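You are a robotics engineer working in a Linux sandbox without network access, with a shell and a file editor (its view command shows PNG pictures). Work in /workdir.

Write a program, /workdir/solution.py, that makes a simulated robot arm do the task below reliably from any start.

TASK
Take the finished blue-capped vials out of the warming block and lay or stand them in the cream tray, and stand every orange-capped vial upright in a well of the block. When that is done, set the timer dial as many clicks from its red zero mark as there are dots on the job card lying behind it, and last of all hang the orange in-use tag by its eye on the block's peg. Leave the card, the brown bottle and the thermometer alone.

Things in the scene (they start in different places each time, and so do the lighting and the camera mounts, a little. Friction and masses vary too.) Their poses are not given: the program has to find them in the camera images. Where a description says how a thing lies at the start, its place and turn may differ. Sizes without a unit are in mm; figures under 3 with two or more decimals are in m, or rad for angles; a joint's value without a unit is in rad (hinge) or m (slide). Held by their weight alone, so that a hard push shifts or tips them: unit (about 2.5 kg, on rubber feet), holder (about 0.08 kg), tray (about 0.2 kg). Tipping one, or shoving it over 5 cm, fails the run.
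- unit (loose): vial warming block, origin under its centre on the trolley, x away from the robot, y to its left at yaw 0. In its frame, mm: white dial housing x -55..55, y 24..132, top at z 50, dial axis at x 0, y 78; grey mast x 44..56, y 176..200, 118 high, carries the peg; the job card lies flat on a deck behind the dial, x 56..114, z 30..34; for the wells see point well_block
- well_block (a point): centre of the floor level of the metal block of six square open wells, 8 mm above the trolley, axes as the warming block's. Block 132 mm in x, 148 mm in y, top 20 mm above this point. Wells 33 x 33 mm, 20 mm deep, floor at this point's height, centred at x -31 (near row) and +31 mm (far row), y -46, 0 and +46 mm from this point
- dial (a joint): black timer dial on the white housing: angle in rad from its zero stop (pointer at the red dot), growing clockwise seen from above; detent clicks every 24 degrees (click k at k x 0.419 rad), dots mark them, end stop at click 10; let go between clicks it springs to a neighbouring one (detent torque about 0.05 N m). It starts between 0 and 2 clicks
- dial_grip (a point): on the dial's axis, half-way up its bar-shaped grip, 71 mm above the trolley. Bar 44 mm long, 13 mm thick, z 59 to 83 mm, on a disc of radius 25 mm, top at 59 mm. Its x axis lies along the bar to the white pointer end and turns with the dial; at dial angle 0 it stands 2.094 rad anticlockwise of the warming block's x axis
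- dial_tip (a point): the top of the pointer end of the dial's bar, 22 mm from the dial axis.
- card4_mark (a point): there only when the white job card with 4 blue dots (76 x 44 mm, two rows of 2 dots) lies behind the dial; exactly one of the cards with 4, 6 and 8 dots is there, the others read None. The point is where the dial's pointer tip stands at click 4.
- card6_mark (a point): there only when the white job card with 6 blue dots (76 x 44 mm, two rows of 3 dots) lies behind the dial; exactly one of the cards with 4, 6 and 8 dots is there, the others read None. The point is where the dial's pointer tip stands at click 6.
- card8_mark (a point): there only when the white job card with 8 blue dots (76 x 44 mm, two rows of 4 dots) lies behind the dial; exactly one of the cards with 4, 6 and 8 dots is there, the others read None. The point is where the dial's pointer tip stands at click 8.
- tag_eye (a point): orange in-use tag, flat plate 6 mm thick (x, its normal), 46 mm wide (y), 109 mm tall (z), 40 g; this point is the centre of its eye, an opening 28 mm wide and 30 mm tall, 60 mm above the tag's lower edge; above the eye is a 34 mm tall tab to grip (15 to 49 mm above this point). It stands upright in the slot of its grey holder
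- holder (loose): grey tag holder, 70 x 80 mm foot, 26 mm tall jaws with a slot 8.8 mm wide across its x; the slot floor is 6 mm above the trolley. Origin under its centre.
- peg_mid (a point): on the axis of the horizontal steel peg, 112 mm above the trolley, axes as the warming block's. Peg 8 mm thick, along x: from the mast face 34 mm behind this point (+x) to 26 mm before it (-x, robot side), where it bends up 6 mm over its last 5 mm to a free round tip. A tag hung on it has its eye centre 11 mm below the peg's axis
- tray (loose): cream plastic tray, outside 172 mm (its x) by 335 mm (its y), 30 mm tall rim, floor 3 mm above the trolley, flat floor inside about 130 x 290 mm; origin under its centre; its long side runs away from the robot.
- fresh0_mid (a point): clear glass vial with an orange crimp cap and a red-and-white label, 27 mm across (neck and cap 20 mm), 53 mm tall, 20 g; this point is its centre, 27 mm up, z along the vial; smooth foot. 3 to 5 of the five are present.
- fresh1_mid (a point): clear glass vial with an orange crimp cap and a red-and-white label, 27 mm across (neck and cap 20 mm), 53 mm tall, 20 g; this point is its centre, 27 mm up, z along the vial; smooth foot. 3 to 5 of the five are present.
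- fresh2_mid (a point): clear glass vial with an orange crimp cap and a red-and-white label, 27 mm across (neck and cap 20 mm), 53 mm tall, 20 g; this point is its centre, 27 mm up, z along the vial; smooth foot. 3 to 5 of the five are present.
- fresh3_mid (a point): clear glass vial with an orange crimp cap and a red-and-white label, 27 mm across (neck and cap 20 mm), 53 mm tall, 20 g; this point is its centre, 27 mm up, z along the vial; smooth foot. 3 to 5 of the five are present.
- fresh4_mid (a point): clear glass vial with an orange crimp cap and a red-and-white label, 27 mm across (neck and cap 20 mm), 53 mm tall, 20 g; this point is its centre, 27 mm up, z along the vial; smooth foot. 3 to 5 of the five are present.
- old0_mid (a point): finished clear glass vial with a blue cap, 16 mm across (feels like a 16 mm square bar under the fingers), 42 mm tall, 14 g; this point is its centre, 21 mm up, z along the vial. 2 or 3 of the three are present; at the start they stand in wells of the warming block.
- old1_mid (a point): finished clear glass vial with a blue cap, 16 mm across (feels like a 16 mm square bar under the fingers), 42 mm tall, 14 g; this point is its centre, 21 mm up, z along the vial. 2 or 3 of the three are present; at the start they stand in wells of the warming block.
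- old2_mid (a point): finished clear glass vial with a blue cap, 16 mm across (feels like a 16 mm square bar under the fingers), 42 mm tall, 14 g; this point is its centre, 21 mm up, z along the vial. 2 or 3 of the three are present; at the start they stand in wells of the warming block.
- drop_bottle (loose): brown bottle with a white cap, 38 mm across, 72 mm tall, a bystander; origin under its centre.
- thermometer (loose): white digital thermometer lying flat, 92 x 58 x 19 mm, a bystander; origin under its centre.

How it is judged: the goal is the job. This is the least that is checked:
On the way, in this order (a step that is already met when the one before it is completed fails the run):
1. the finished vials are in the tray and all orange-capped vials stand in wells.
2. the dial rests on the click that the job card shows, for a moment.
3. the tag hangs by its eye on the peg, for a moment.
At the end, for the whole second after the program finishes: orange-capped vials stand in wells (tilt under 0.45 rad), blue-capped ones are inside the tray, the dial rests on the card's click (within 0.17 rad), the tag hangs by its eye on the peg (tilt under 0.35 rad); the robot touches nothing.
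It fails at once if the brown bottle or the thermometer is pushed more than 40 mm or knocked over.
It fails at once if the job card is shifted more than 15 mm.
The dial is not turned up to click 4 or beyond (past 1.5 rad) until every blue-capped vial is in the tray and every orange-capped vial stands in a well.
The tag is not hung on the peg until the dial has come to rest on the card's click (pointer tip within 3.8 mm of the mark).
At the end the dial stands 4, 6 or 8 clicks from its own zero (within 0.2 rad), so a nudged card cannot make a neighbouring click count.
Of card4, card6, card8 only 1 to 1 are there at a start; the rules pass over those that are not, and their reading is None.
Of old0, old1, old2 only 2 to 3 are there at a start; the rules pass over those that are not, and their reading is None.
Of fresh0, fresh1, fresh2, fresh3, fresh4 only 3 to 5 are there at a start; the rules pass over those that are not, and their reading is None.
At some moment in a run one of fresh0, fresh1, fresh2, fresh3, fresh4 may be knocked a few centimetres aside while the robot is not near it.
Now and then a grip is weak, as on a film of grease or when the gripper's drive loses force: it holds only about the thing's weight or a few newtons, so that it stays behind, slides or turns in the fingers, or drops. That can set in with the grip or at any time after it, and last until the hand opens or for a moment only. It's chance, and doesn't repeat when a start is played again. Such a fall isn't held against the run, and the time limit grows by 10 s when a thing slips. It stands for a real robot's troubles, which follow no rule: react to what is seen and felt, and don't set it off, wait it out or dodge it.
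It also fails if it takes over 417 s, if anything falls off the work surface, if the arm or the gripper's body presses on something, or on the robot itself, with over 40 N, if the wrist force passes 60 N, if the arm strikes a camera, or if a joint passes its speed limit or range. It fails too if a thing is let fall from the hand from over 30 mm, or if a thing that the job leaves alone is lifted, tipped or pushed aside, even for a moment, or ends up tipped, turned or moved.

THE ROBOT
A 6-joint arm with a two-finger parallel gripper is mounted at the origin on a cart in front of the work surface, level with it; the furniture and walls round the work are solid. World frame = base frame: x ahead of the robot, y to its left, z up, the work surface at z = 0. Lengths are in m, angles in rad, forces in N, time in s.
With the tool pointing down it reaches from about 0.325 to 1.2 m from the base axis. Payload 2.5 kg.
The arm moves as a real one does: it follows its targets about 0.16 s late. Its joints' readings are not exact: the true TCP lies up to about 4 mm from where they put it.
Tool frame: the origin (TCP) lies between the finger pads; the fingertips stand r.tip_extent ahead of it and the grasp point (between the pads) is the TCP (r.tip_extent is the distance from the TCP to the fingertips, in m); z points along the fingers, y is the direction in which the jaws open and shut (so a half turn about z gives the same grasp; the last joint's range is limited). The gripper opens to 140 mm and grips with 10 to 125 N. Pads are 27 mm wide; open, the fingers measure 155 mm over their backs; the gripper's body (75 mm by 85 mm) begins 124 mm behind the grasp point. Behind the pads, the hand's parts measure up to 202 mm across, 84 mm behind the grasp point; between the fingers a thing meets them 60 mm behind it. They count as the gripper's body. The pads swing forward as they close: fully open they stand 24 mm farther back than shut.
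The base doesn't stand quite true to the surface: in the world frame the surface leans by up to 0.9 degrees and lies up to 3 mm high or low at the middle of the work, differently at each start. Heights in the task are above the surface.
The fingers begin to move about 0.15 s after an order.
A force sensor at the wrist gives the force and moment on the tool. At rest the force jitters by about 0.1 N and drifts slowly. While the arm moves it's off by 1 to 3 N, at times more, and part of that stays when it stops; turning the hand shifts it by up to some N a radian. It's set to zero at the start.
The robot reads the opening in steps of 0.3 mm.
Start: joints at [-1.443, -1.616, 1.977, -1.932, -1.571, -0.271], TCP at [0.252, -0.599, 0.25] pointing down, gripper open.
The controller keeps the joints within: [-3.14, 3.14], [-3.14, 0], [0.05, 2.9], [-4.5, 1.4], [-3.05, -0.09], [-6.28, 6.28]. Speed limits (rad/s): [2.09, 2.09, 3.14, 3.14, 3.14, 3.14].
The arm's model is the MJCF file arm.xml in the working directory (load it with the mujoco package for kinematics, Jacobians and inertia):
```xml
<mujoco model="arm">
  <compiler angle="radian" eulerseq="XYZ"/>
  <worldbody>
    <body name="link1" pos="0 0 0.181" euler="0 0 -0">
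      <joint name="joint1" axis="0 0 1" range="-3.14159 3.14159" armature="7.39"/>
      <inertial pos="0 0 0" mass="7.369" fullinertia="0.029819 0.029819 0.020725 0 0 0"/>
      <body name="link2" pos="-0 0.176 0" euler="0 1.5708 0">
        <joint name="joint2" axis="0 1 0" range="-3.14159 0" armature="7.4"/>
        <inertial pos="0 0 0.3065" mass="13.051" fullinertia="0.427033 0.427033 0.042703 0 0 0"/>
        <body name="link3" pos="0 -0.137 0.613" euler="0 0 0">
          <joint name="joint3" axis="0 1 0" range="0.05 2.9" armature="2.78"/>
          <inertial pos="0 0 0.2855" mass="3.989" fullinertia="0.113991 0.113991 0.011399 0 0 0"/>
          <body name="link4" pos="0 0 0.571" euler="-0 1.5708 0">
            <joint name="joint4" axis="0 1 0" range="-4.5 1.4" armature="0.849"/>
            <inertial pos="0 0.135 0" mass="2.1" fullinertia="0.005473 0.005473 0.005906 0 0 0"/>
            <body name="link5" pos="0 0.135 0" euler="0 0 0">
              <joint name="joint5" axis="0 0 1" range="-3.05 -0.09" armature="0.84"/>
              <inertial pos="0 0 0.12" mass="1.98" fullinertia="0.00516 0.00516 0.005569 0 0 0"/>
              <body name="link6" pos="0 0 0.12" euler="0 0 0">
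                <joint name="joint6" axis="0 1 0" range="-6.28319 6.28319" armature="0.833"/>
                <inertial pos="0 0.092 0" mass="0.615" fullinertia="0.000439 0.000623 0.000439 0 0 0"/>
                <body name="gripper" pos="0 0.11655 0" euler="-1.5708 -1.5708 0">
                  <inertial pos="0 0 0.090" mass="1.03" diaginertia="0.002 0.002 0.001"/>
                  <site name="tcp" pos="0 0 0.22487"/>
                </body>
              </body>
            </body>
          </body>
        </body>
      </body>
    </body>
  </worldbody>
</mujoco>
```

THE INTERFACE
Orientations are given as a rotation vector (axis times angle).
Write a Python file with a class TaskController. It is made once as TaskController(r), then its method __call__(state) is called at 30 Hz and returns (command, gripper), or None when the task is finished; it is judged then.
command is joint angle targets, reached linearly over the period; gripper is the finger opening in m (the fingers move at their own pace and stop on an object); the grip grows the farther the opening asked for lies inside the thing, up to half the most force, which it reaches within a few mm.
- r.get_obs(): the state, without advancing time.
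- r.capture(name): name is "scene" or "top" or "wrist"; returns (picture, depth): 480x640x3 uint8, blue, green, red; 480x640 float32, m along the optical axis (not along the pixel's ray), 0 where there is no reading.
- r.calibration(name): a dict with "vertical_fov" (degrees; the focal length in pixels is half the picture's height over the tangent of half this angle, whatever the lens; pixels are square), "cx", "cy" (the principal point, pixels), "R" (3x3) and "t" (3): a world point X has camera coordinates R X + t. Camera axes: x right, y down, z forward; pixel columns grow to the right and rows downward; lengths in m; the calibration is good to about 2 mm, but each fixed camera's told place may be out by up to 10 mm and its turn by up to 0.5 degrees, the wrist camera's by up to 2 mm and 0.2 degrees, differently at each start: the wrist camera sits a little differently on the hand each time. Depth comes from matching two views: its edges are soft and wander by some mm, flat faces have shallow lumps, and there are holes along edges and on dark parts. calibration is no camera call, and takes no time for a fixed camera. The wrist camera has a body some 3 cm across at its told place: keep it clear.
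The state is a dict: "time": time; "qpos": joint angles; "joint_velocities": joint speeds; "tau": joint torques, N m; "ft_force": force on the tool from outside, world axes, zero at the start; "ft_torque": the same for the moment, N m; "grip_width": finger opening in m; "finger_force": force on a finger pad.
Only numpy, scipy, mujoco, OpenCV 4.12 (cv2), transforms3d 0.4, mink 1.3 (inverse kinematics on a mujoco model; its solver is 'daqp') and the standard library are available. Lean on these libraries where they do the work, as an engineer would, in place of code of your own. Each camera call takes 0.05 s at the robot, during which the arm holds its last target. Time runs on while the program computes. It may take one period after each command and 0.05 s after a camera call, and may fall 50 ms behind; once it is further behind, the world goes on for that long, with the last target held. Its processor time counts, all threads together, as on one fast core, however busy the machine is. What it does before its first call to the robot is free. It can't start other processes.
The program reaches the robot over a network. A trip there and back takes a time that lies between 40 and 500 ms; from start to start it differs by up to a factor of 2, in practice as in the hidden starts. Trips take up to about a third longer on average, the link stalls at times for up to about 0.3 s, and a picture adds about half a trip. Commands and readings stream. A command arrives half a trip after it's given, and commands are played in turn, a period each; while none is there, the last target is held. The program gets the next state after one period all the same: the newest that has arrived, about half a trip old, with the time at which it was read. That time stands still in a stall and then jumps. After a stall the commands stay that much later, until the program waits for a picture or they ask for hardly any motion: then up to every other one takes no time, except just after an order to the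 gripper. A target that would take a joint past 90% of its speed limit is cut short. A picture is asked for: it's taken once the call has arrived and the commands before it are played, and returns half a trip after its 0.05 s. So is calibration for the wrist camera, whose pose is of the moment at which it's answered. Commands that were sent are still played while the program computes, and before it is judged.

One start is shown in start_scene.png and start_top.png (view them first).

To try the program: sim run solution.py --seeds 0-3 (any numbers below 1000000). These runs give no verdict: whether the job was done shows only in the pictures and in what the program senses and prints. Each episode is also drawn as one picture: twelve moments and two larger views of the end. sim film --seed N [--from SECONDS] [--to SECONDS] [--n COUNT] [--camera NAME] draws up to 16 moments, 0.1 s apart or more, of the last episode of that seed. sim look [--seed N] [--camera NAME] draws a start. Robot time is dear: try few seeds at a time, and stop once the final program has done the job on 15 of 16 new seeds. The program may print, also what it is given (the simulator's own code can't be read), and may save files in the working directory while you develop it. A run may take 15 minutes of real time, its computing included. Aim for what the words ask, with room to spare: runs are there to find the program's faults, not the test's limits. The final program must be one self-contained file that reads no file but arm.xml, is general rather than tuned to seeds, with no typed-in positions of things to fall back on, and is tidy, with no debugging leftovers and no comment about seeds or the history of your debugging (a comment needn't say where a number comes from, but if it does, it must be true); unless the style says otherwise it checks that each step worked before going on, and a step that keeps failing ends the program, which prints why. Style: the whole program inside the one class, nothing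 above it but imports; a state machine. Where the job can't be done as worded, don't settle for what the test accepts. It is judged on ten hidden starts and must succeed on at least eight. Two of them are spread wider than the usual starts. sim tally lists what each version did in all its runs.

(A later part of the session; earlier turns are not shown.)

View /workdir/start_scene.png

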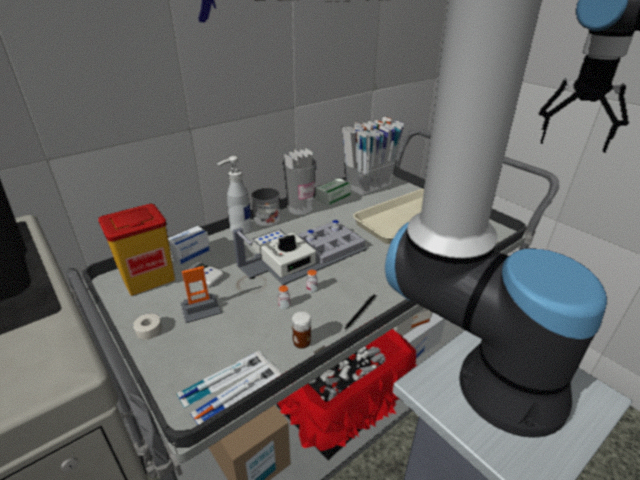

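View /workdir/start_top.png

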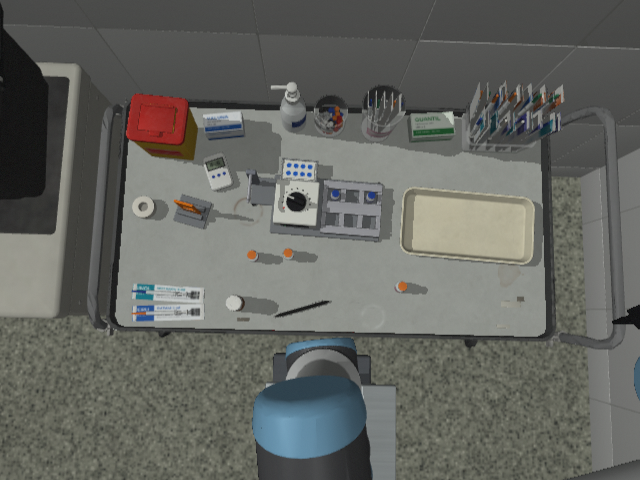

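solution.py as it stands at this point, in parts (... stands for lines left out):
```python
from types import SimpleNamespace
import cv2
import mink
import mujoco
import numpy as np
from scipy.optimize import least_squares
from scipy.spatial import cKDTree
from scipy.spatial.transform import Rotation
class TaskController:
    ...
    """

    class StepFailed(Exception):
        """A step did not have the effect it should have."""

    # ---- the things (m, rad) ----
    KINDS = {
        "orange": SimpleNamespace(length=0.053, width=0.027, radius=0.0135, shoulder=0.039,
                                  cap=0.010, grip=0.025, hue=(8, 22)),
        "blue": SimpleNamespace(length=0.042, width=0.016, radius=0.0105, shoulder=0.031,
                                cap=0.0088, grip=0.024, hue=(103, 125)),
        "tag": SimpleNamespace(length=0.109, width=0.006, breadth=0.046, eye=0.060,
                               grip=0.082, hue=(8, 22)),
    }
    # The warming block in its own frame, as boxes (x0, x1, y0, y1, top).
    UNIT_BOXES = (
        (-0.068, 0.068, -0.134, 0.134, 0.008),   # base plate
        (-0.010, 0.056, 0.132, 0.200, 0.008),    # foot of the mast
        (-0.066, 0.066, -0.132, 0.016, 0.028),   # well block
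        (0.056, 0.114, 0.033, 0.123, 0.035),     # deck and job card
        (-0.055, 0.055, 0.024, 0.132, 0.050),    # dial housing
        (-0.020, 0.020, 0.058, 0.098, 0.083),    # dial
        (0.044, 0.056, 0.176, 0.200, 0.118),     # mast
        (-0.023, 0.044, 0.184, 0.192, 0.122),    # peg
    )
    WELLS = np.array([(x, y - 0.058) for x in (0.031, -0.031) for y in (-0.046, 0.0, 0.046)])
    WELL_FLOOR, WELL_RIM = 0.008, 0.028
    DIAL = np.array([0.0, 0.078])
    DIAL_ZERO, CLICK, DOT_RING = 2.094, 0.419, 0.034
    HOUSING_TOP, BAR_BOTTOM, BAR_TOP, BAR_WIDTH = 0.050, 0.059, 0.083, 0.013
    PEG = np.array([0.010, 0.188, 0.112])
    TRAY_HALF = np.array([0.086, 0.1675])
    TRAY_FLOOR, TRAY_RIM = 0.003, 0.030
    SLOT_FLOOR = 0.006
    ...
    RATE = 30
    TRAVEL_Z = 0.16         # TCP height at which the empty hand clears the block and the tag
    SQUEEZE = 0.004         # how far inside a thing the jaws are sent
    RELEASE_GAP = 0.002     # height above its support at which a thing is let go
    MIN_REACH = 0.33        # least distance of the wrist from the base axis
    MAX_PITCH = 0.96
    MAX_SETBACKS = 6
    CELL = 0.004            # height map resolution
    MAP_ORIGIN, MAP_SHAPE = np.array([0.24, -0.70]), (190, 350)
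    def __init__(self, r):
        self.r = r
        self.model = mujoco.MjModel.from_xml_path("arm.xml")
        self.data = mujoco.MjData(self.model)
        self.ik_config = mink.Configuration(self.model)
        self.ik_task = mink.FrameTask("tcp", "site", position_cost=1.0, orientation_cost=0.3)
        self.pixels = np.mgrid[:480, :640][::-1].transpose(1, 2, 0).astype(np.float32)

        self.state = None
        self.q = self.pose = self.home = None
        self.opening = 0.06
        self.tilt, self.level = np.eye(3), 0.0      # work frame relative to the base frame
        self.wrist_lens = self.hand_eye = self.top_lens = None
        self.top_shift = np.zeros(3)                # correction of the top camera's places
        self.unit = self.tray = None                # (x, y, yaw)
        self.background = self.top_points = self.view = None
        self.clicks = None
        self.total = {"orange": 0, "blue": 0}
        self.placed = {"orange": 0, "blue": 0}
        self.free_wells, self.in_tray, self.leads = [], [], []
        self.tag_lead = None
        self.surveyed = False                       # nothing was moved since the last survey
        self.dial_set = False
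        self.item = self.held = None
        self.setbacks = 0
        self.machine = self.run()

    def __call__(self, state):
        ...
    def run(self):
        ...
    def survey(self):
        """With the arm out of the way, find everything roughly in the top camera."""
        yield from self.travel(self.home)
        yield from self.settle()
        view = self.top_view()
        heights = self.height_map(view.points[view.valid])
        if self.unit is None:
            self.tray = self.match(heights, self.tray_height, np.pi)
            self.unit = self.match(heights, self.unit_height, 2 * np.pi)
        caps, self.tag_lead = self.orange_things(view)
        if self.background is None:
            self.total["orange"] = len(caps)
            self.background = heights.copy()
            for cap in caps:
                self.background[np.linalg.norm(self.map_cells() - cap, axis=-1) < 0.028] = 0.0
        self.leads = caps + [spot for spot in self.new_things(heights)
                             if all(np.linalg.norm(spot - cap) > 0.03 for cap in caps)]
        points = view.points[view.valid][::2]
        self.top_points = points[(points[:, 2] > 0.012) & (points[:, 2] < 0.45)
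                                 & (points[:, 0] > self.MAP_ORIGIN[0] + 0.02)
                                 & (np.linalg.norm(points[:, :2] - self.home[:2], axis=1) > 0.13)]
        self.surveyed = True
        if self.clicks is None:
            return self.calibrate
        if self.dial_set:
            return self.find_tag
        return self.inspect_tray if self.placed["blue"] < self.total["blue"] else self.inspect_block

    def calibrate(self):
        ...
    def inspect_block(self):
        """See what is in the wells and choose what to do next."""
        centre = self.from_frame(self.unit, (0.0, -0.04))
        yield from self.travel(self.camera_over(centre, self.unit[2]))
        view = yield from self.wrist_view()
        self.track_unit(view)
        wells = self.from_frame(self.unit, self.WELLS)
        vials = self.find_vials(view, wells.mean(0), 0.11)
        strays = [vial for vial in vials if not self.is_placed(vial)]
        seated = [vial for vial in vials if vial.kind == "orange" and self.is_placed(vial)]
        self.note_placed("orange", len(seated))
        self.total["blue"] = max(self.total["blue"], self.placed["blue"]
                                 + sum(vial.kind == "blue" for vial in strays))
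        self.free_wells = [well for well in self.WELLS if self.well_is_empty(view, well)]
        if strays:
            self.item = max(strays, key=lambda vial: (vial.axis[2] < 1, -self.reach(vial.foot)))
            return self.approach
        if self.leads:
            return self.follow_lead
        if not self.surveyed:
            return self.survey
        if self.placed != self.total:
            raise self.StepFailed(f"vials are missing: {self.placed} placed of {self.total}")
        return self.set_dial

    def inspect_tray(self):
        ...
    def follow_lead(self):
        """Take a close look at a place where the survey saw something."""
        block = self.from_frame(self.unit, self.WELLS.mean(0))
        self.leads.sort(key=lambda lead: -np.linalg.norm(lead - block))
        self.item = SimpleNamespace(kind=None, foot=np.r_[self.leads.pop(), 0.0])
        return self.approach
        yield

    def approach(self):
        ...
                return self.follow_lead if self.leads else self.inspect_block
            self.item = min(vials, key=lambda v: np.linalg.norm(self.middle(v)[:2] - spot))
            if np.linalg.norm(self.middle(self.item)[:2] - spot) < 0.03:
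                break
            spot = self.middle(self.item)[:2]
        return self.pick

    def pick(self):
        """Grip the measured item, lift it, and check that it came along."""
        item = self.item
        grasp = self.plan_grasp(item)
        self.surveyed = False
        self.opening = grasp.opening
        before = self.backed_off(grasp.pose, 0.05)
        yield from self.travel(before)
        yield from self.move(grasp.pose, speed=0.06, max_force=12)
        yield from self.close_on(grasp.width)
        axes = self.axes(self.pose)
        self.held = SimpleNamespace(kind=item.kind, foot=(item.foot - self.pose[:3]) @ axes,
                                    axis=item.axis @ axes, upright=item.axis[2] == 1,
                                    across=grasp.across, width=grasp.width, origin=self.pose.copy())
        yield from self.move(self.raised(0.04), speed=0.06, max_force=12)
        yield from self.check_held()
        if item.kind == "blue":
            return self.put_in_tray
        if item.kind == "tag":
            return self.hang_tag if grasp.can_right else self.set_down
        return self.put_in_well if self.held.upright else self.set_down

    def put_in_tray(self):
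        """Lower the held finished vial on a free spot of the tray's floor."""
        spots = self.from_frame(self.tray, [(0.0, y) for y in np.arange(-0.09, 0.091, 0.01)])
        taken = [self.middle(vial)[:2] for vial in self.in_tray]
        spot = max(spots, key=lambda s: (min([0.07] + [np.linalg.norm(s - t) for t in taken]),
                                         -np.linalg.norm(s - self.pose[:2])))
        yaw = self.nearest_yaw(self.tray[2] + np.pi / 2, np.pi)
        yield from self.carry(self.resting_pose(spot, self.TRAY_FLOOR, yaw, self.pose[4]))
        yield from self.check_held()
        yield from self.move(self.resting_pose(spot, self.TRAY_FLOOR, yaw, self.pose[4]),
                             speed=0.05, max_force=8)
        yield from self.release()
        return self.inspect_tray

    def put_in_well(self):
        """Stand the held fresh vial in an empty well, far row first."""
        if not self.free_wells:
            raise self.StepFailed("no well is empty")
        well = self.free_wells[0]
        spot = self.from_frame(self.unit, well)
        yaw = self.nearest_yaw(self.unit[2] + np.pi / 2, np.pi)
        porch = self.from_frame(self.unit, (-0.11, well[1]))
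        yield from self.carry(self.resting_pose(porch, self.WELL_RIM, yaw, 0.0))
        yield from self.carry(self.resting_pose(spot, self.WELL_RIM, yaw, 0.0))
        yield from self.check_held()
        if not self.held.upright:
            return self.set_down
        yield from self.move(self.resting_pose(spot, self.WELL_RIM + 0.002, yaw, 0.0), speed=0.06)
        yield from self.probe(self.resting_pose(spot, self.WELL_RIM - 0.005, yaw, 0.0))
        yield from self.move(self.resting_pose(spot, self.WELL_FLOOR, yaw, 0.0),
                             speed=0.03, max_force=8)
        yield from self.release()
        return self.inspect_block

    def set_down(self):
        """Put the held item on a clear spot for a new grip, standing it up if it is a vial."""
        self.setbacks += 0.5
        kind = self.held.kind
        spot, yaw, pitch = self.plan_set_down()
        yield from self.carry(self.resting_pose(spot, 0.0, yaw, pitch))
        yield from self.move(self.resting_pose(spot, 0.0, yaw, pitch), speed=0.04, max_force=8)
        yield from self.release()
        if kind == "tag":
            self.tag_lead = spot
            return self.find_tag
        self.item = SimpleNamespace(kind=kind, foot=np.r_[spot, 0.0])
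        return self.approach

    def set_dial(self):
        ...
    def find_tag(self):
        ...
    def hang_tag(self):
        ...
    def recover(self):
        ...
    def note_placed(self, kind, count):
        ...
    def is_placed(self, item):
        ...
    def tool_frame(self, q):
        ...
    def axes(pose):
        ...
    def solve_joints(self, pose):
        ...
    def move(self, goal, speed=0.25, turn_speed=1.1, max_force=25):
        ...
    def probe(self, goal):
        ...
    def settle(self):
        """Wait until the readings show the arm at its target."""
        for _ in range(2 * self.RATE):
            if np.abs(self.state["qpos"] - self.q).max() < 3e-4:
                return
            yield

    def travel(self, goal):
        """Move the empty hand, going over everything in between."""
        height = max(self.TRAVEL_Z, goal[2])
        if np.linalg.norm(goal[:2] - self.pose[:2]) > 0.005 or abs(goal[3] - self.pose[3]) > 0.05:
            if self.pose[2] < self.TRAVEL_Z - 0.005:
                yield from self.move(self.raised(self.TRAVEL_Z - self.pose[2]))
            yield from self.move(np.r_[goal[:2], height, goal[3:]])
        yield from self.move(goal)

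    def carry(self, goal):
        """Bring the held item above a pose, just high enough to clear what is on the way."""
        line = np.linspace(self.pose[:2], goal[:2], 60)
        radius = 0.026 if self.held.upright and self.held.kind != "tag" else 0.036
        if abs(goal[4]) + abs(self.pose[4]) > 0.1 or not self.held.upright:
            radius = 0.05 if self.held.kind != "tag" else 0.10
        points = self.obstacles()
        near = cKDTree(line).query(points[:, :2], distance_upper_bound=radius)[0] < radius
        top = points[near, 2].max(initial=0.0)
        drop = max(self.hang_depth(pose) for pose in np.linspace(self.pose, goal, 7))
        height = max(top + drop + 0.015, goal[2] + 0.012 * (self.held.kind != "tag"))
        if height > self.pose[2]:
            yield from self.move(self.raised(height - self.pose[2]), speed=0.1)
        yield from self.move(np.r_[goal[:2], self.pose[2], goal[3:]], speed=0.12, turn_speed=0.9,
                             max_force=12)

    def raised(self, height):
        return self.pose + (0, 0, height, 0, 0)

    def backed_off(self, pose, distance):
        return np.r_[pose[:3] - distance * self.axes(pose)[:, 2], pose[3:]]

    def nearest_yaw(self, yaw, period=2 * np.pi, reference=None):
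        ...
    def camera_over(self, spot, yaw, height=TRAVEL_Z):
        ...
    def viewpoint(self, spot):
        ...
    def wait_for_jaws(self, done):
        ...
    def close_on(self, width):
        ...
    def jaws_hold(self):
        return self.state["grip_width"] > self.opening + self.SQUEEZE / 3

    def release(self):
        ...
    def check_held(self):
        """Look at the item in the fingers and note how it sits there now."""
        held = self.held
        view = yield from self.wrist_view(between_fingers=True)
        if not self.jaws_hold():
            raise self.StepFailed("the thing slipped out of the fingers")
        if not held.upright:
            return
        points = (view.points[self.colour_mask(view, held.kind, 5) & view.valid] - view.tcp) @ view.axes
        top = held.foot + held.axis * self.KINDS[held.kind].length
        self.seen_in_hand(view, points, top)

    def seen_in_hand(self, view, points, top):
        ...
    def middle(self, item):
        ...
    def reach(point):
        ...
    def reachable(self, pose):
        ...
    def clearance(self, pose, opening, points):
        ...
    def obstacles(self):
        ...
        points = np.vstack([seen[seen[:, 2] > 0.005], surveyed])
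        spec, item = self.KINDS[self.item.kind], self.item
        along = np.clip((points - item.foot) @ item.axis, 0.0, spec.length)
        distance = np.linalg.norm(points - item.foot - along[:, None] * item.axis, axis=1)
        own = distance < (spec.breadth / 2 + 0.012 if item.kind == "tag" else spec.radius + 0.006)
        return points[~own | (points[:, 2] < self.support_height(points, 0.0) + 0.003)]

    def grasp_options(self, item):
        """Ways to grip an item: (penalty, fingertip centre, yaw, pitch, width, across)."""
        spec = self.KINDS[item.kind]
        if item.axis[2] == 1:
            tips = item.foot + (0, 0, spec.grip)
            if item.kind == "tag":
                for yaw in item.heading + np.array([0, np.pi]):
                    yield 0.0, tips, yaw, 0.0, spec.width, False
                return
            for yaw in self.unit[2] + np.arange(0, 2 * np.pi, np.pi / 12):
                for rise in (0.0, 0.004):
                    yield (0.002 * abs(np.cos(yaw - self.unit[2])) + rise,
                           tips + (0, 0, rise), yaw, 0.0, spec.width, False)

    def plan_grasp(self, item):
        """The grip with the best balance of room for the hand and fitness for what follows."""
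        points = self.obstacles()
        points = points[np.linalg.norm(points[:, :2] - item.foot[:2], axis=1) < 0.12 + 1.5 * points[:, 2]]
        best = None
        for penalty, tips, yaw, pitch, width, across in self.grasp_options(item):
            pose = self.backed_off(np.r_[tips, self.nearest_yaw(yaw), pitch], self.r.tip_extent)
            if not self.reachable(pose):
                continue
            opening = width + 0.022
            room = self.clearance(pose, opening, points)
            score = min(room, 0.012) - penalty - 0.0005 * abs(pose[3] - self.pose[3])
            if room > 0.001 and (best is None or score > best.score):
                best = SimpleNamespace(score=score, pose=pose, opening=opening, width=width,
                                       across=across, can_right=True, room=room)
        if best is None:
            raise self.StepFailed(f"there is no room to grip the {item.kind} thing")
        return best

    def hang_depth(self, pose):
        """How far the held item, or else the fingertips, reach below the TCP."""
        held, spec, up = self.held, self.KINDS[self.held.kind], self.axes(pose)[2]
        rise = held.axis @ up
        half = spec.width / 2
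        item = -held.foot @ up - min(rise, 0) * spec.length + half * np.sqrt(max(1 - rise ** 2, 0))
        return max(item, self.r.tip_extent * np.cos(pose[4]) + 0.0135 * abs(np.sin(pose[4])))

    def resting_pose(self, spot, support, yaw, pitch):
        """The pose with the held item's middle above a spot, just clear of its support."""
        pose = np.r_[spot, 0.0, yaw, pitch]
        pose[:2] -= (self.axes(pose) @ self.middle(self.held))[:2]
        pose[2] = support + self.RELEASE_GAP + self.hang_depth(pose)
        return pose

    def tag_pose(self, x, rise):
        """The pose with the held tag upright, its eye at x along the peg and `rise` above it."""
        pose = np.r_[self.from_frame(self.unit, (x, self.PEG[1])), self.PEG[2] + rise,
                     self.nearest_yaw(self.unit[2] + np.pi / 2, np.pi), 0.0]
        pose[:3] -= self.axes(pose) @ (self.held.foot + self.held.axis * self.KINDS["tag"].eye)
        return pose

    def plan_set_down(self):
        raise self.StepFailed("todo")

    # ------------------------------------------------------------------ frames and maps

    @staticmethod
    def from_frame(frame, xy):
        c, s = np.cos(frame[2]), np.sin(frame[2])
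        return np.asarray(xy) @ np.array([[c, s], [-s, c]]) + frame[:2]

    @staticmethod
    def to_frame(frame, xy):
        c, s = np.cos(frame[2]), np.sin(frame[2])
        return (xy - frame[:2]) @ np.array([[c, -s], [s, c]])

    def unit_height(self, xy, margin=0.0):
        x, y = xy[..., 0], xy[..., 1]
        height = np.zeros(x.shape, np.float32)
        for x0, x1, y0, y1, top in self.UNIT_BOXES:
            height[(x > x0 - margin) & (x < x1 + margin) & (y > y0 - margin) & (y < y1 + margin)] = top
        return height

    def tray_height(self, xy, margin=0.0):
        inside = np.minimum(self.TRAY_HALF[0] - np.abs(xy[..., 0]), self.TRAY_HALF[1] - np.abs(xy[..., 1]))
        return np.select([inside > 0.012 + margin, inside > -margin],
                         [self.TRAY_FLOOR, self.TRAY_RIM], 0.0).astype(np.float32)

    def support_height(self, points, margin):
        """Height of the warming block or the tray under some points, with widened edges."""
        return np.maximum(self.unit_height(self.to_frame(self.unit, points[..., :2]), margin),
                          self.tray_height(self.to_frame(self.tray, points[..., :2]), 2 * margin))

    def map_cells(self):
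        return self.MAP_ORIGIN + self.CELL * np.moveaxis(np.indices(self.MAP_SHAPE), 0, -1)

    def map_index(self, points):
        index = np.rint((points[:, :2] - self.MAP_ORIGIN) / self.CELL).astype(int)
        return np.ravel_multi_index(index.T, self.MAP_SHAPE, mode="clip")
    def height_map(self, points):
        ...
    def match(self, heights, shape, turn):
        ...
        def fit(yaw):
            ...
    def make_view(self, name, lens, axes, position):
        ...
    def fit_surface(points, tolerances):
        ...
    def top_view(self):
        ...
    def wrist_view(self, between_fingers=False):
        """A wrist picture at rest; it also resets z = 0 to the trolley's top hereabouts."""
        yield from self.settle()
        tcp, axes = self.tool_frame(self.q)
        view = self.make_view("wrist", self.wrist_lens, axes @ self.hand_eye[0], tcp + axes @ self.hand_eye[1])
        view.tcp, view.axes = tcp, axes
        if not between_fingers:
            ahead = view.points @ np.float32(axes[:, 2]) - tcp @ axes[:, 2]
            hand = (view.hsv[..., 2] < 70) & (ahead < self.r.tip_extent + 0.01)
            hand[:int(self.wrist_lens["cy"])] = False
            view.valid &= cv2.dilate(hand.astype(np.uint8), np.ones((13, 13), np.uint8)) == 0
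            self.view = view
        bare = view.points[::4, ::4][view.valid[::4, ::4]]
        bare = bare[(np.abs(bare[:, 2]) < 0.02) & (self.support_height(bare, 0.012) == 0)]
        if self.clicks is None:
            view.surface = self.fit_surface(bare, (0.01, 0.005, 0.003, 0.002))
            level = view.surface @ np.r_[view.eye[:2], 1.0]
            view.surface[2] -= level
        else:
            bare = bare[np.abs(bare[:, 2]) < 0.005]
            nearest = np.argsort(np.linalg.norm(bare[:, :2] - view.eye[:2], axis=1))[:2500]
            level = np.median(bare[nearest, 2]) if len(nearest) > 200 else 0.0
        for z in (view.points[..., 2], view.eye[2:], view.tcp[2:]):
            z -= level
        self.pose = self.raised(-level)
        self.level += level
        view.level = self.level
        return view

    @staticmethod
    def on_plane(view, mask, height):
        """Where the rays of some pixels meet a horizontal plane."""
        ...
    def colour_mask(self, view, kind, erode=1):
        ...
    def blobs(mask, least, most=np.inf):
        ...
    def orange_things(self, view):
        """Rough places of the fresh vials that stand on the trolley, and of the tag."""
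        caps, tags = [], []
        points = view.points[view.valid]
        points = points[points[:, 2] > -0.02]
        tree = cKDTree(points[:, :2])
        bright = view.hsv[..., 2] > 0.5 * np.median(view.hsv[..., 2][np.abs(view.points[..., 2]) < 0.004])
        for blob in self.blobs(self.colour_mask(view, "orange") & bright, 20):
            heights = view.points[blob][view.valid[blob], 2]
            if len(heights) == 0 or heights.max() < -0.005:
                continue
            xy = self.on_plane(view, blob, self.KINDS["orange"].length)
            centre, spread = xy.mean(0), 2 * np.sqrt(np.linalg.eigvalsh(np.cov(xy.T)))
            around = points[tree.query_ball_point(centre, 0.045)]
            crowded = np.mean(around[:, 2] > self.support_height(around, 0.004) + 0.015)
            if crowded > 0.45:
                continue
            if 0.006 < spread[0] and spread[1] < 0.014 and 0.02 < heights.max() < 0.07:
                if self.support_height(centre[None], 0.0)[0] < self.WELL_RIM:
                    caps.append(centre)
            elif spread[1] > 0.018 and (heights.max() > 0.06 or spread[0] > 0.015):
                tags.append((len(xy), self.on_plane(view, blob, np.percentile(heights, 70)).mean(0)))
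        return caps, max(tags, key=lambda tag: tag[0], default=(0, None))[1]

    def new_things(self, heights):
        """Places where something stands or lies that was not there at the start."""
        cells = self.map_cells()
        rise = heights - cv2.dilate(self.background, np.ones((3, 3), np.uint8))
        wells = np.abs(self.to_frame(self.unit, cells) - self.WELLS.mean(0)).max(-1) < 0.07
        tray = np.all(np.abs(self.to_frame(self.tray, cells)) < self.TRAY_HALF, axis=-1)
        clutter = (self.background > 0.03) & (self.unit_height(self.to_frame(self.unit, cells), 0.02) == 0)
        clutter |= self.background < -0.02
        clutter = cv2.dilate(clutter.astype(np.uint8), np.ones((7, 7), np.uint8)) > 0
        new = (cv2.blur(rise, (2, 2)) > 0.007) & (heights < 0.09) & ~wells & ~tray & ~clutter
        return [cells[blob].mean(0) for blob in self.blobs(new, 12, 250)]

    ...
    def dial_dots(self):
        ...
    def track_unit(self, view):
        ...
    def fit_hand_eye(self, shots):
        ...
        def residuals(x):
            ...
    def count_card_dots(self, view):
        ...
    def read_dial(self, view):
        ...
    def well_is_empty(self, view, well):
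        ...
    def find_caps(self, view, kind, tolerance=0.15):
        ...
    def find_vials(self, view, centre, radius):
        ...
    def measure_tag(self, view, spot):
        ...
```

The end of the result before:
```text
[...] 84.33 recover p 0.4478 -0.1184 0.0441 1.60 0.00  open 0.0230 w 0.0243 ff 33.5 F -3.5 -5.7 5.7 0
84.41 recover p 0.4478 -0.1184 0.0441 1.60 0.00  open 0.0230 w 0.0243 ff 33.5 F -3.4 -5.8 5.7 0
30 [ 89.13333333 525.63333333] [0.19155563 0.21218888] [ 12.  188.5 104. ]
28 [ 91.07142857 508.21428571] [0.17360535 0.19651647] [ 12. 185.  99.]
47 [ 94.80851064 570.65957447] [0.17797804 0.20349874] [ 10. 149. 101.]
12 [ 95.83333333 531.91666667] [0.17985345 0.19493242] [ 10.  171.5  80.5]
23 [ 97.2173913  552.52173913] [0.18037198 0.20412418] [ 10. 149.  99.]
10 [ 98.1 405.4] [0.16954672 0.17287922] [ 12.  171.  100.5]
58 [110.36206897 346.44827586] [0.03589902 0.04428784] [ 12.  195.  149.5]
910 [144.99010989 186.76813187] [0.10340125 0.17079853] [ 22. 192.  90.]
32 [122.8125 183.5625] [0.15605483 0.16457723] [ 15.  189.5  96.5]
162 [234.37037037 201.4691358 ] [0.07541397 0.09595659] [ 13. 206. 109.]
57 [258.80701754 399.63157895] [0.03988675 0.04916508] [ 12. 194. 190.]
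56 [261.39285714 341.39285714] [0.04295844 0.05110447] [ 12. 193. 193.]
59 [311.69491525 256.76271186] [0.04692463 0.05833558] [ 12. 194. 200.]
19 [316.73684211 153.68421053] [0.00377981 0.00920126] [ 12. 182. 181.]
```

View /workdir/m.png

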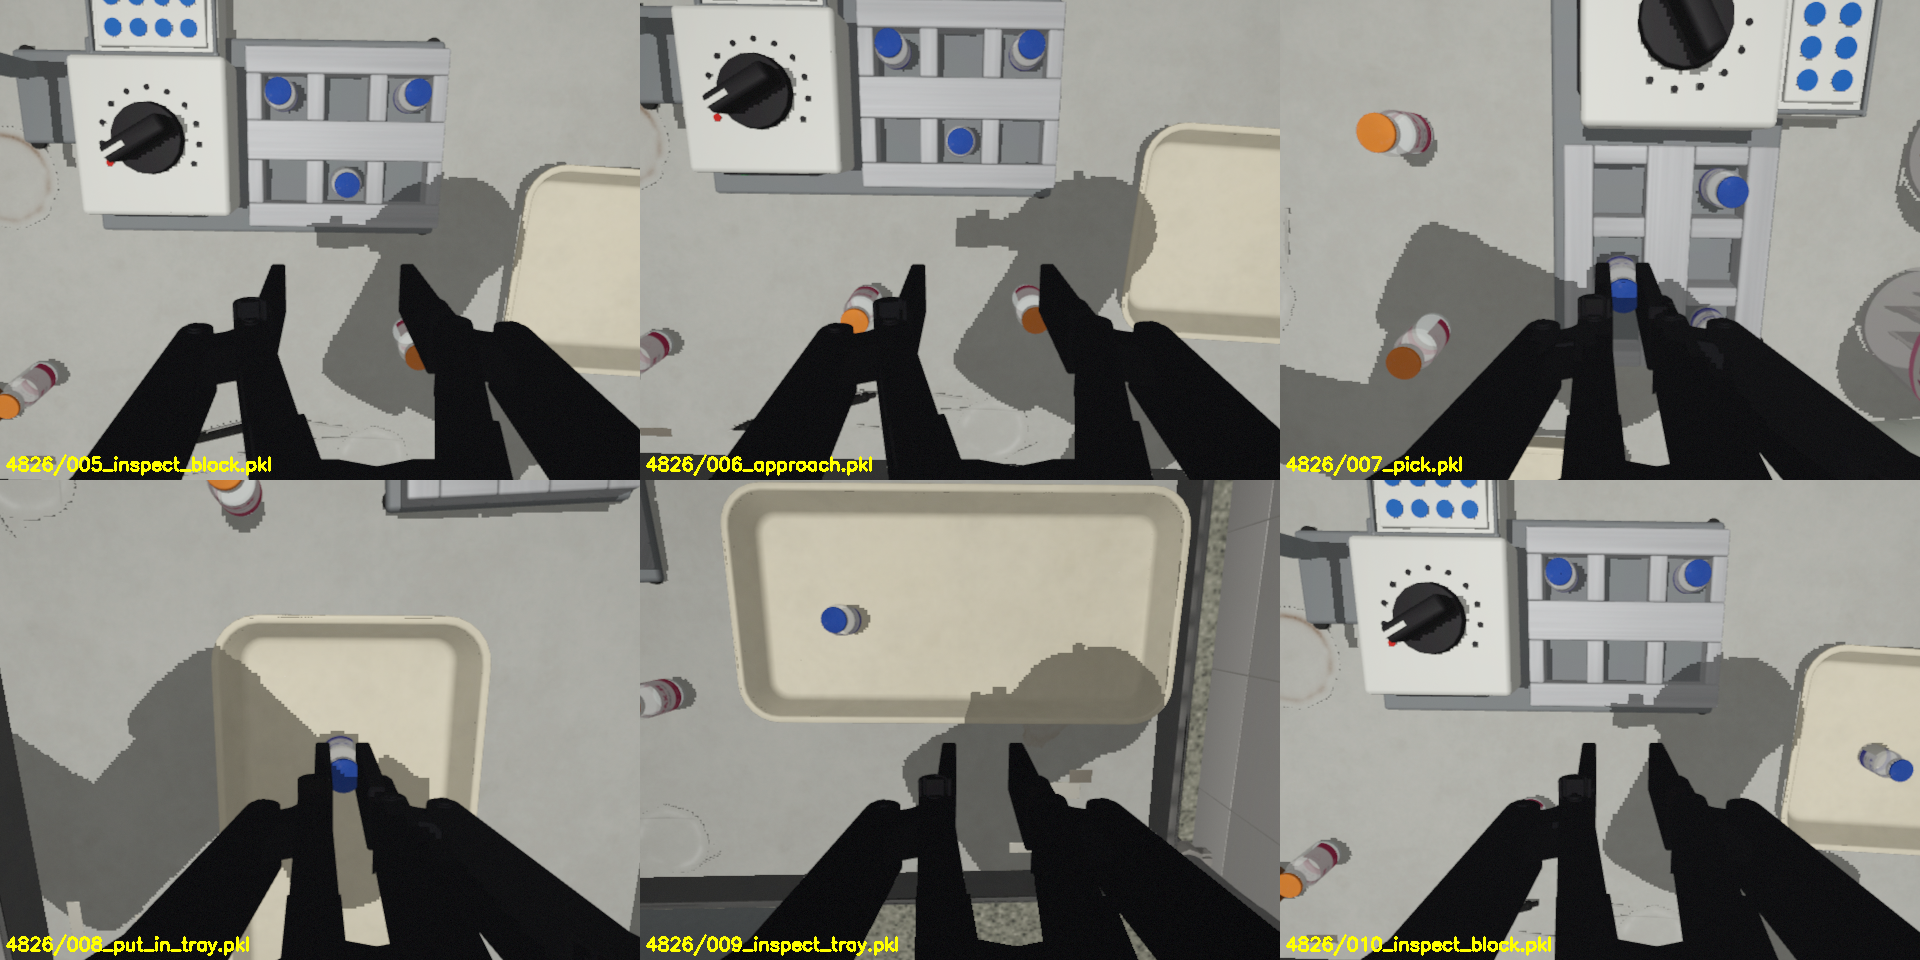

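```bash
cd /workdir; cat > ed.py <<'E'
import re
s=open('solution.py').read()
def rep(a,b):
    global s
    assert s.count(a)==1,(s.count(a),a)
    s=s.replace(a,b)
def fn(name,new):
    global s
    m=re.search(r'    def %s\(.*?(?=\n\n    (def |@|# ---)|\Z)'%name,s,re.S); assert m,name
    s=s[:m.start()]+new.strip('\n')+s[m.end():]
    if not s.endswith('\n'): s+='\n'
def save(): open('solution.py','w').write(s)
E
python - <<'E'
import ed
from ed import rep,fn,save
ed.s=ed.s.replace('top_points','scene')
rep('return self.state["grip_width"] > self.opening + self.SQUEEZE / 3','return self.state["finger_force"] > 3 or self.state["grip_width"] > self.opening + 0.0008')
rep('''        caps, self.tag_lead = self.orange_things(view)
''','''        caps, tag = self.orange_things(view)
        if tag is not None:
            self.tag_lead = tag
''')
rep('''            crowded = np.mean(around[:, 2] > self.support_height(around, 0.004) + 0.015)
            if crowded > 0.45:
                continue
            if 0.006''','''            crowded = np.mean(around[:, 2] > self.support_height(around, 0.004) + 0.025)
            if crowded > 0.45 or heights.max() > 0.14:
                continue
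            if 0.006''')
rep('''            return self.approach
        if self.leads:''','''            return self.pick if self.item.axis[2] == 1 else self.approach
        if self.leads:''')
fn('pick','''
    def pick(self):
        """Grip the measured item, lift it, and check that it came along."""
        item = self.item
        self.forget(item)
        grasp = self.plan_grasp(item)
        self.surveyed = False
        self.opening = grasp.opening
        yield from self.travel(self.backed_off(grasp.pose, 0.05))
        yield from self.move(grasp.pose, speed=0.06, max_force=12)
        yield from self.close_on(grasp.width)
        axes = self.axes(self.pose)
        self.held = SimpleNamespace(kind=item.kind, foot=(item.foot - self.pose[:3]) @ axes,
                                    axis=item.axis @ axes, plumb=item.axis[2] == 1 and self.pose[4] == 0)
        lift = 0.034 if item.kind == "tag" or 0.005 < item.foot[2] < self.WELL_RIM else 0.015
        yield from self.move(self.raised(lift), speed=0.06, max_force=12)
        yield from self.check_held()
        if item.kind == "blue":
            return self.put_in_tray
        if item.kind == "tag":
            return self.set_down if self.upright_pitch() is None else self.hang_tag
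        return self.put_in_well if self.held.plumb else self.set_down
''')
fn('put_in_tray','''
    def put_in_tray(self):
        """Lower the held finished vial on a free spot of the tray's floor."""
        spots = self.from_frame(self.tray, [(0.0, y) for y in np.arange(-0.09, 0.091, 0.01)])
        taken = [self.middle(vial)[:2] for vial in self.in_tray]
        spot = max(spots, key=lambda s: (min([0.07] + [np.linalg.norm(s - t) for t in taken]),
                                         -np.linalg.norm(s - self.pose[:2])))
        yaw = self.nearest_yaw(self.tray[2] + np.pi / 2, np.pi)
        yield from self.carry(self.resting_pose(spot, self.TRAY_FLOOR, yaw, 0.0))
        yield from self.check_held()
        yield from self.move(self.resting_pose(spot, self.TRAY_FLOOR, yaw, 0.0), speed=0.05, max_force=8)
        yield from self.release()
        return self.inspect_tray
''')
rep("if not self.held.upright:\n            return self.set_down","if not self.held.plumb:\n            return self.set_down")
rep("if not held.upright:","if not held.plumb:")
fn('travel','''
    def travel(self, goal):
        """Move the empty hand, going over everything in between with the fingers down."""
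        if np.abs((goal - self.pose)[[0, 1, 3, 4]]).max() > 0.005:
            yield from self.move(np.r_[self.pose[:2], max(self.pose[2], self.TRAVEL_Z - 0.003), self.pose[3], 0.0])
            yield from self.move(np.r_[goal[:2], max(goal[2], self.TRAVEL_Z), goal[3], 0.0])
        yield from self.move(goal)
''')
fn('carry','''
    def carry(self, goal):
        """Bring the held item above a pose, just high enough to clear what is on the way."""
        path = np.linspace(self.pose, goal, 30) * (1, 1, 0, 1, 0)
        spec = self.KINDS[self.held.kind]
        radius = spec.girth + 0.012 + (0.0 if self.held.plumb else spec.length / 2 + 0.02)
        distance = cKDTree(path[:, :2]).query(self.scene[:, :2], distance_upper_bound=0.12)[0]
        top = self.scene[distance < radius, 2].max(initial=0.0)
        drop = max(self.hang_depth(pitch) for pitch in np.linspace(self.pose[4], goal[4], 7))
        height = max(top + drop + 0.015, goal[2], self.pose[2])
        beside = self.scene[(distance < 0.12) & (self.scene[:, 2] > height - 0.03)]
        while height < 0.3 and any(self.clearance(pose + (0, 0, height, 0, 0), spec.width, beside) < 0.006
                                   for pose in path[::2]):
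            height += 0.01
        for x, y, _, yaw, pitch in (self.pose, path[0], path[-1], goal):
            yield from self.move(np.array([x, y, height, yaw, pitch]), speed=0.13, turn_speed=0.9, max_force=12)
''')
rep('''width=0.027, radius=0.0135,''','''width=0.027, girth=0.0135,''')
rep('''width=0.016, radius=0.0105,''','''width=0.016, girth=0.0105,''')
rep('''width=0.006, breadth=0.046,''','''width=0.006, girth=0.023,''')
fn('obstacles','''
    def remember(self, view):
        """Replace the obstacle points that a wrist picture covers with its own."""
        seen = view.points[::4, ::4][view.smooth[::4, ::4]]
        seen = seen[(seen[:, 2] > -0.01) & (np.linalg.norm(seen[:, :2] - view.eye[:2], axis=1) < 0.22)]
        covered = np.zeros(self.MAP_SHAPE, np.uint8)
        covered.flat[self.map_index(seen)] = 1
        covered = cv2.morphologyEx(covered, cv2.MORPH_CLOSE, np.ones((3, 3), np.uint8))
        keep = (covered.flat[self.map_index(self.scene)] == 0) | (self.scene[:, 2] > 0.09)
        self.scene = np.vstack([self.scene[keep], seen[seen[:, 2] > 0.005]])

    def forget(self, item):
        """Take an item's own points out of the obstacles."""
        spec, points = self.KINDS[item.kind], self.scene
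        along = np.clip((points - item.foot) @ item.axis, 0.0, spec.length)
        distance = np.linalg.norm(points - item.foot - along[:, None] * item.axis, axis=1)
        own = distance < spec.girth + (0.016 if item.kind == "tag" else 0.007)
        self.scene = points[~own | (points[:, 2] < self.support_height(points, 0.0) + 0.002)]
''')
rep('''            self.view = view
''','''''')
rep("self.background = self.scene = self.view = None","self.background = self.scene = None")
rep('''        view.level = self.level
''','''        view.level = self.level
        kernel = np.ones((3, 3), np.uint8)
        view.smooth = view.valid & (cv2.morphologyEx(view.depth, cv2.MORPH_GRADIENT, kernel) < 0.006)
        if self.clicks is not None and not between_fingers:
            self.remember(view)
''')
fn('grasp_options','''
    def grasp_options(self, item):
        """Ways to grip an item, as (penalty, fingertip centre, yaw, pitch, width)."""
        spec = self.KINDS[item.kind]
        if item.axis[2] == 1:
            tips = item.foot + (0, 0, spec.grip)
            if item.kind == "tag":
                for yaw in item.heading + np.array([0, np.pi]):
                    yield 0.0, tips, yaw, 0.0, spec.width
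                return
            for yaw in self.unit[2] + np.arange(0, 2 * np.pi, np.pi / 12):
                for rise, pitch in ((0.0, 0.0), (0.004, 0.0), (0.0, 0.3)):
                    yield (0.002 * abs(np.cos(yaw - self.unit[2])) + rise + 0.03 * pitch,
                           tips + (0, 0, rise), yaw, pitch, spec.width)
            return
        # A fallen thing is gripped from its top end at half its tilt, so that the hand leans
        # as far the other way once it is upright. Failing that, it is just moved into the open.
        tilt, heading = np.arccos(item.axis[2]), np.arctan2(-item.axis[1], -item.axis[0])
        width = 2 * spec.girth if item.kind == "tag" else spec.width
        leans = (0.0, 0.3, -0.3) if item.kind == "blue" else (tilt / 2, tilt / 2 - 0.15, 0.0, 0.3, -0.3)
        for rank, lean in enumerate(leans):
            penalty = 0.001 * rank + 0.008 * (item.kind != "blue" and tilt - lean > self.MAX_PITCH)
            approach = self.axes((0, 0, 0, heading, lean))[:, 2]
            for shift in (0.0, 0.006, 0.012):
                for depth in np.arange(-0.012, 0.0101, 0.002):
                    pad_corner = depth * np.cos(lean) + 0.0135 * abs(np.sin(lean))
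                    if pad_corner < (0.0 if item.kind == "tag" else 0.003):
                        continue
                    tips = item.foot + item.axis * (spec.grip - 0.006 + shift) + approach * depth
                    for yaw, pitch in ((heading, lean), (heading + np.pi, -lean)):
                        yield penalty + 0.2 * shift + 0.5 * abs(0.01 - pad_corner), tips, yaw, pitch, width
        if item.kind != "tag" and tilt > 1.3:
            side = np.array([-np.sin(heading), np.cos(heading), 0.0])
            for offset in (0.0, 0.005, -0.005, 0.009, -0.009):
                for yaw in (heading + np.pi / 2, heading - np.pi / 2):
                    tips = self.middle(item) + side * offset - (0, 0, spec.width / 2 - 0.004)
                    yield 0.015 + 0.3 * abs(offset), tips, yaw, 0.0, spec.length
''')
fn('plan_grasp','''
    def plan_grasp(self, item):
        """The grip with the best balance of room for the hand and fitness for what follows."""
        points = self.within_hands_reach(item.foot[:2])
        best = SimpleNamespace(score=-np.inf)
        for penalty, tips, yaw, pitch, width in sorted(self.grasp_options(item), key=lambda option: option[0]):
            pose = self.backed_off(np.r_[tips, self.nearest_yaw(yaw), pitch], self.r.tip_extent)
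            penalty += 0.0005 * abs(pose[3] - self.pose[3])
            floor_room = 3 * (tips[2] - 0.0135 * abs(np.sin(pitch)))
            if 0.012 - penalty <= best.score or floor_room < 0.003 or not self.reachable(pose):
                continue
            for play in (0.022, 0.012):
                room = min(self.clearance(pose, width + play, points), floor_room, 0.012)
                score = room - penalty - 0.3 * (0.022 - play)
                if room > 0.001 and score > best.score:
                    best = SimpleNamespace(score=score, pose=pose, opening=width + play, width=width, room=room)
        if best.score == -np.inf:
            raise self.StepFailed(f"there is no room to grip the {item.kind} thing")
        return best

    def within_hands_reach(self, spot):
        """The obstacle points that a hand working at a spot could touch, leaning or not."""
        return self.scene[np.linalg.norm(self.scene[:, :2] - spot, axis=1) < 0.11 + 1.6 * self.scene[:, 2]]

    def upright_pitch(self):
        """The hand's pitch at which the held item is upright, or None if it is too steep."""
        x, y, z = self.held.axis
        pitch = np.arctan2(x, -z)
        return pitch if abs(y) < 0.2 and abs(pitch) <= self.MAX_PITCH else None
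''')
fn('hang_depth','''
    def hang_depth(self, pitch):
        """How far the held item, or else the fingertips, reach below the TCP."""
        held, spec, up = self.held, self.KINDS[self.held.kind], self.axes((0, 0, 0, 0, pitch))[2]
        rise = held.axis @ up
        item = -held.foot @ up - min(rise, 0) * spec.length + spec.width / 2 * np.sqrt(max(1 - rise ** 2, 0))
        return max(item, self.r.tip_extent * np.cos(pitch) + 0.0135 * abs(np.sin(pitch)))
''')
rep("self.RELEASE_GAP + self.hang_depth(pose)","self.RELEASE_GAP + self.hang_depth(pitch)")
fn('tag_pose','''
    def tag_pose(self, x, rise):
        """The pose with the held tag upright, its eye at x along the peg and `rise` above it."""
        pitch = self.upright_pitch()
        if self.held.plumb:
            yaw = self.nearest_yaw(self.unit[2] + np.pi / 2, np.pi)
        else:
            yaw = self.nearest_yaw(self.unit[2] + (0.0 if pitch > 0 else np.pi))
        pose = np.r_[self.from_frame(self.unit, (x, self.PEG[1])), self.PEG[2] + rise, yaw, pitch]
        pose[:3] -= self.axes(pose) @ (self.held.foot + self.held.axis * self.KINDS["tag"].eye)
        return pose
''')
fn('plan_set_down','''
    def plan_set_down(self):
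        """A clear spot, yaw and pitch: upright if it can be, else laid where it can be righted."""
        held, spec = self.held, self.KINDS[self.held.kind]
        pitch = None if held.kind == "tag" else self.upright_pitch()
        standing = pitch is not None
        if not standing:
            level = np.arctan2(held.axis[2], held.axis[0]) if abs(held.axis[1]) < 0.7 else 0.0
            pitch = np.clip((level + np.pi / 2) % np.pi - np.pi / 2, -self.MAX_PITCH, self.MAX_PITCH)
        cells = self.map_cells()[::5, ::5].reshape(-1, 2)
        cells = cells[(np.abs(self.background[::5, ::5]).ravel() < 0.012)
                      & (np.linalg.norm(cells, axis=1) > self.MIN_REACH + 0.06)]
        room = cKDTree(self.scene[:, :2]).query(cells)[0] - (0.0 if standing else spec.length / 2)
        cost = np.linalg.norm(cells - self.pose[:2], axis=1) + 8 * np.maximum(0.055 - room, 0)
        cost += 2 * (self.support_height(cells, 0.02) > 0)
        for spot in cells[np.argsort(cost)[:40]]:
            points = self.within_hands_reach(spot)
            for turn in sorted(np.arange(-np.pi, np.pi, np.pi / 6), key=abs):
                yaw = self.nearest_yaw(self.pose[3] + turn)
                poses = [self.resting_pose(spot, 0.0, yaw, pitch)]
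                if not standing:
                    x, y, _ = self.axes(poses[0]) @ held.axis
                    poses.append(np.r_[spot + 0.02 * np.array([x, y]), 0.025, np.arctan2(-y, -x), np.pi / 4])
                if all(self.reachable(pose) and self.clearance(pose, 0.07, points) > 0.01 for pose in poses):
                    return spot, yaw, pitch
        raise self.StepFailed("there is no clear spot to put the thing down")
''')
rep('''            height[(x > x0 - margin) & (x < x1 + margin) & (y > y0 - margin) & (y < y1 + margin)] = top
''','''            height[(x > x0 - margin) & (x < x1 + margin) & (y > y0 - margin) & (y < y1 + margin)] = top
        for well_x, well_y in self.WELLS:
            height[np.maximum(np.abs(x - well_x), np.abs(y - well_y)) < 0.0165 - margin] = self.WELL_FLOOR
''')
rep("if self.support_height(centre[None], 0.0)[0] < self.WELL_RIM:","if self.support_height(centre[None], 0.02)[0] != np.float32(self.WELL_RIM) or not self.on_block(centre):")
rep("if self.support_height(centre[None], 0.02)[0] != np.float32(self.WELL_RIM) or not self.on_block(centre):","if not self.over_wells(centre):")
rep('''        wells = np.abs(self.to_frame(self.unit, cells) - self.WELLS.mean(0)).max(-1) < 0.07
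''','')
rep("& ~wells &","& ~self.over_wells(cells) &")
rep('''    def map_cells(self):''','''    def over_wells(self, xy):
        return np.abs(self.to_frame(self.unit, xy) - self.WELLS.mean(0)).max(-1) < 0.07

    def map_cells(self):''')
save()
E
sed -i 's/top_points/scene/' devtail.py; cat solution.py devtail.py > dev.py; sim run dev.py --seeds 1
```

```text
seed 1: ran (126.62 s, 0.69 s of it while the program computed)
  peaks (forces smoothed over 0.04 s; joint_speed as a share of its limit): {'wrist_N': 7.67, 'joint_speed': 0.67}
  printed:
    0 survey 4826 unit [0.616  0.008  0.0784] tray [ 0.564 -0.348  0.049] leads [[0.496, -0.013], [0.459, 0.114], [0.417, -0.177]] tag [0.53820104 0.29677292] None {'orange': 3, 'blue': 0} {'orange': 0, 'blue': 0}
    10 s, calibrate: the dial's dots are not in sight
    10 recover
    11 survey 4826 unit [ 0.6223 -0.0033  0.0686] tray [ 0.564 -0.348  0.049] leads [[0.496, -0.013], [0.459, 0.114], [0.417, -0.177]] tag [0.53871124 0.29730618] None {'orange': 3, 'blue': 0} {'orange': 0, 'blue': 0}
    16 calibrate 4826 unit [ 0.6211 -0.0035  0.0809] tray [ 0.563 -0.348  0.049] leads [[0.495, -0.014], [0.458, 0.114], [0.416, -0.177]] tag [0.53754285 0.29715735] 6 {'orange': 3, 'blue': 0} {'orange': 0, 'blue': 0}
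    30 blk [621.4  -3.   82.5] [0, 0] free 4 lvl 6.2
    33 grasp orange [ 0.501 -0.023  0.044  1.653  0.   ] room 12.0
    shift [-0.5  0.  -0.2]
    shift [-0.2  0.   2.5]
    47 blk [621.5  -3.   82.8] [1, 0] free 3 lvl 6.2
    51 grasp orange [ 0.423 -0.186  0.044  1.654  0.   ] room 12.0
    shift [-0.4 -0.   0. ]
    shift [-0.1  0.   0.1]
    67 blk [621.6  -2.8  83.4] [2, 0] free 2 lvl 6.2
    73 grasp orange [0.423 0.164 0.044 1.654 0.   ] room 12.0
    shift [-0.7  0.1 -0.1]
    shift [-0.1 -0.   0.1]
    86 blk [621.6  -2.9  83.7] [3, 0] free 1 lvl 6.2
    89 survey 4826 unit [ 0.6216 -0.0029  0.0837] tray [ 0.563 -0.348  0.049] leads [] tag [0.53766862 0.29730766] 6 {'orange': 3, 'blue': 0} {'orange': 3, 'blue': 0}
    92 blk [621.6  -2.8  83.6] [3, 0] free 1 lvl 6.2
    98 dial 2.03
    109 dial 5.99
    tag 0.11529346 (542.2461547851562, 288.6452331542969) (45.240474700927734, 7.010224342346191) 1.1959329675486512
    111 grasp tag [ 0.542  0.289  0.107 -1.946  0.   ] room 12.0
    tag 0.15071067 (619.0252685546875, 184.83970642089844) (5.785281181335449, 44.85929489135742) 1.6633451777391637
    Done: vials changed, timer set, tag hung.
seed 1 drawn, picture: /workdir/pics/film_5_1.png
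1 run
```

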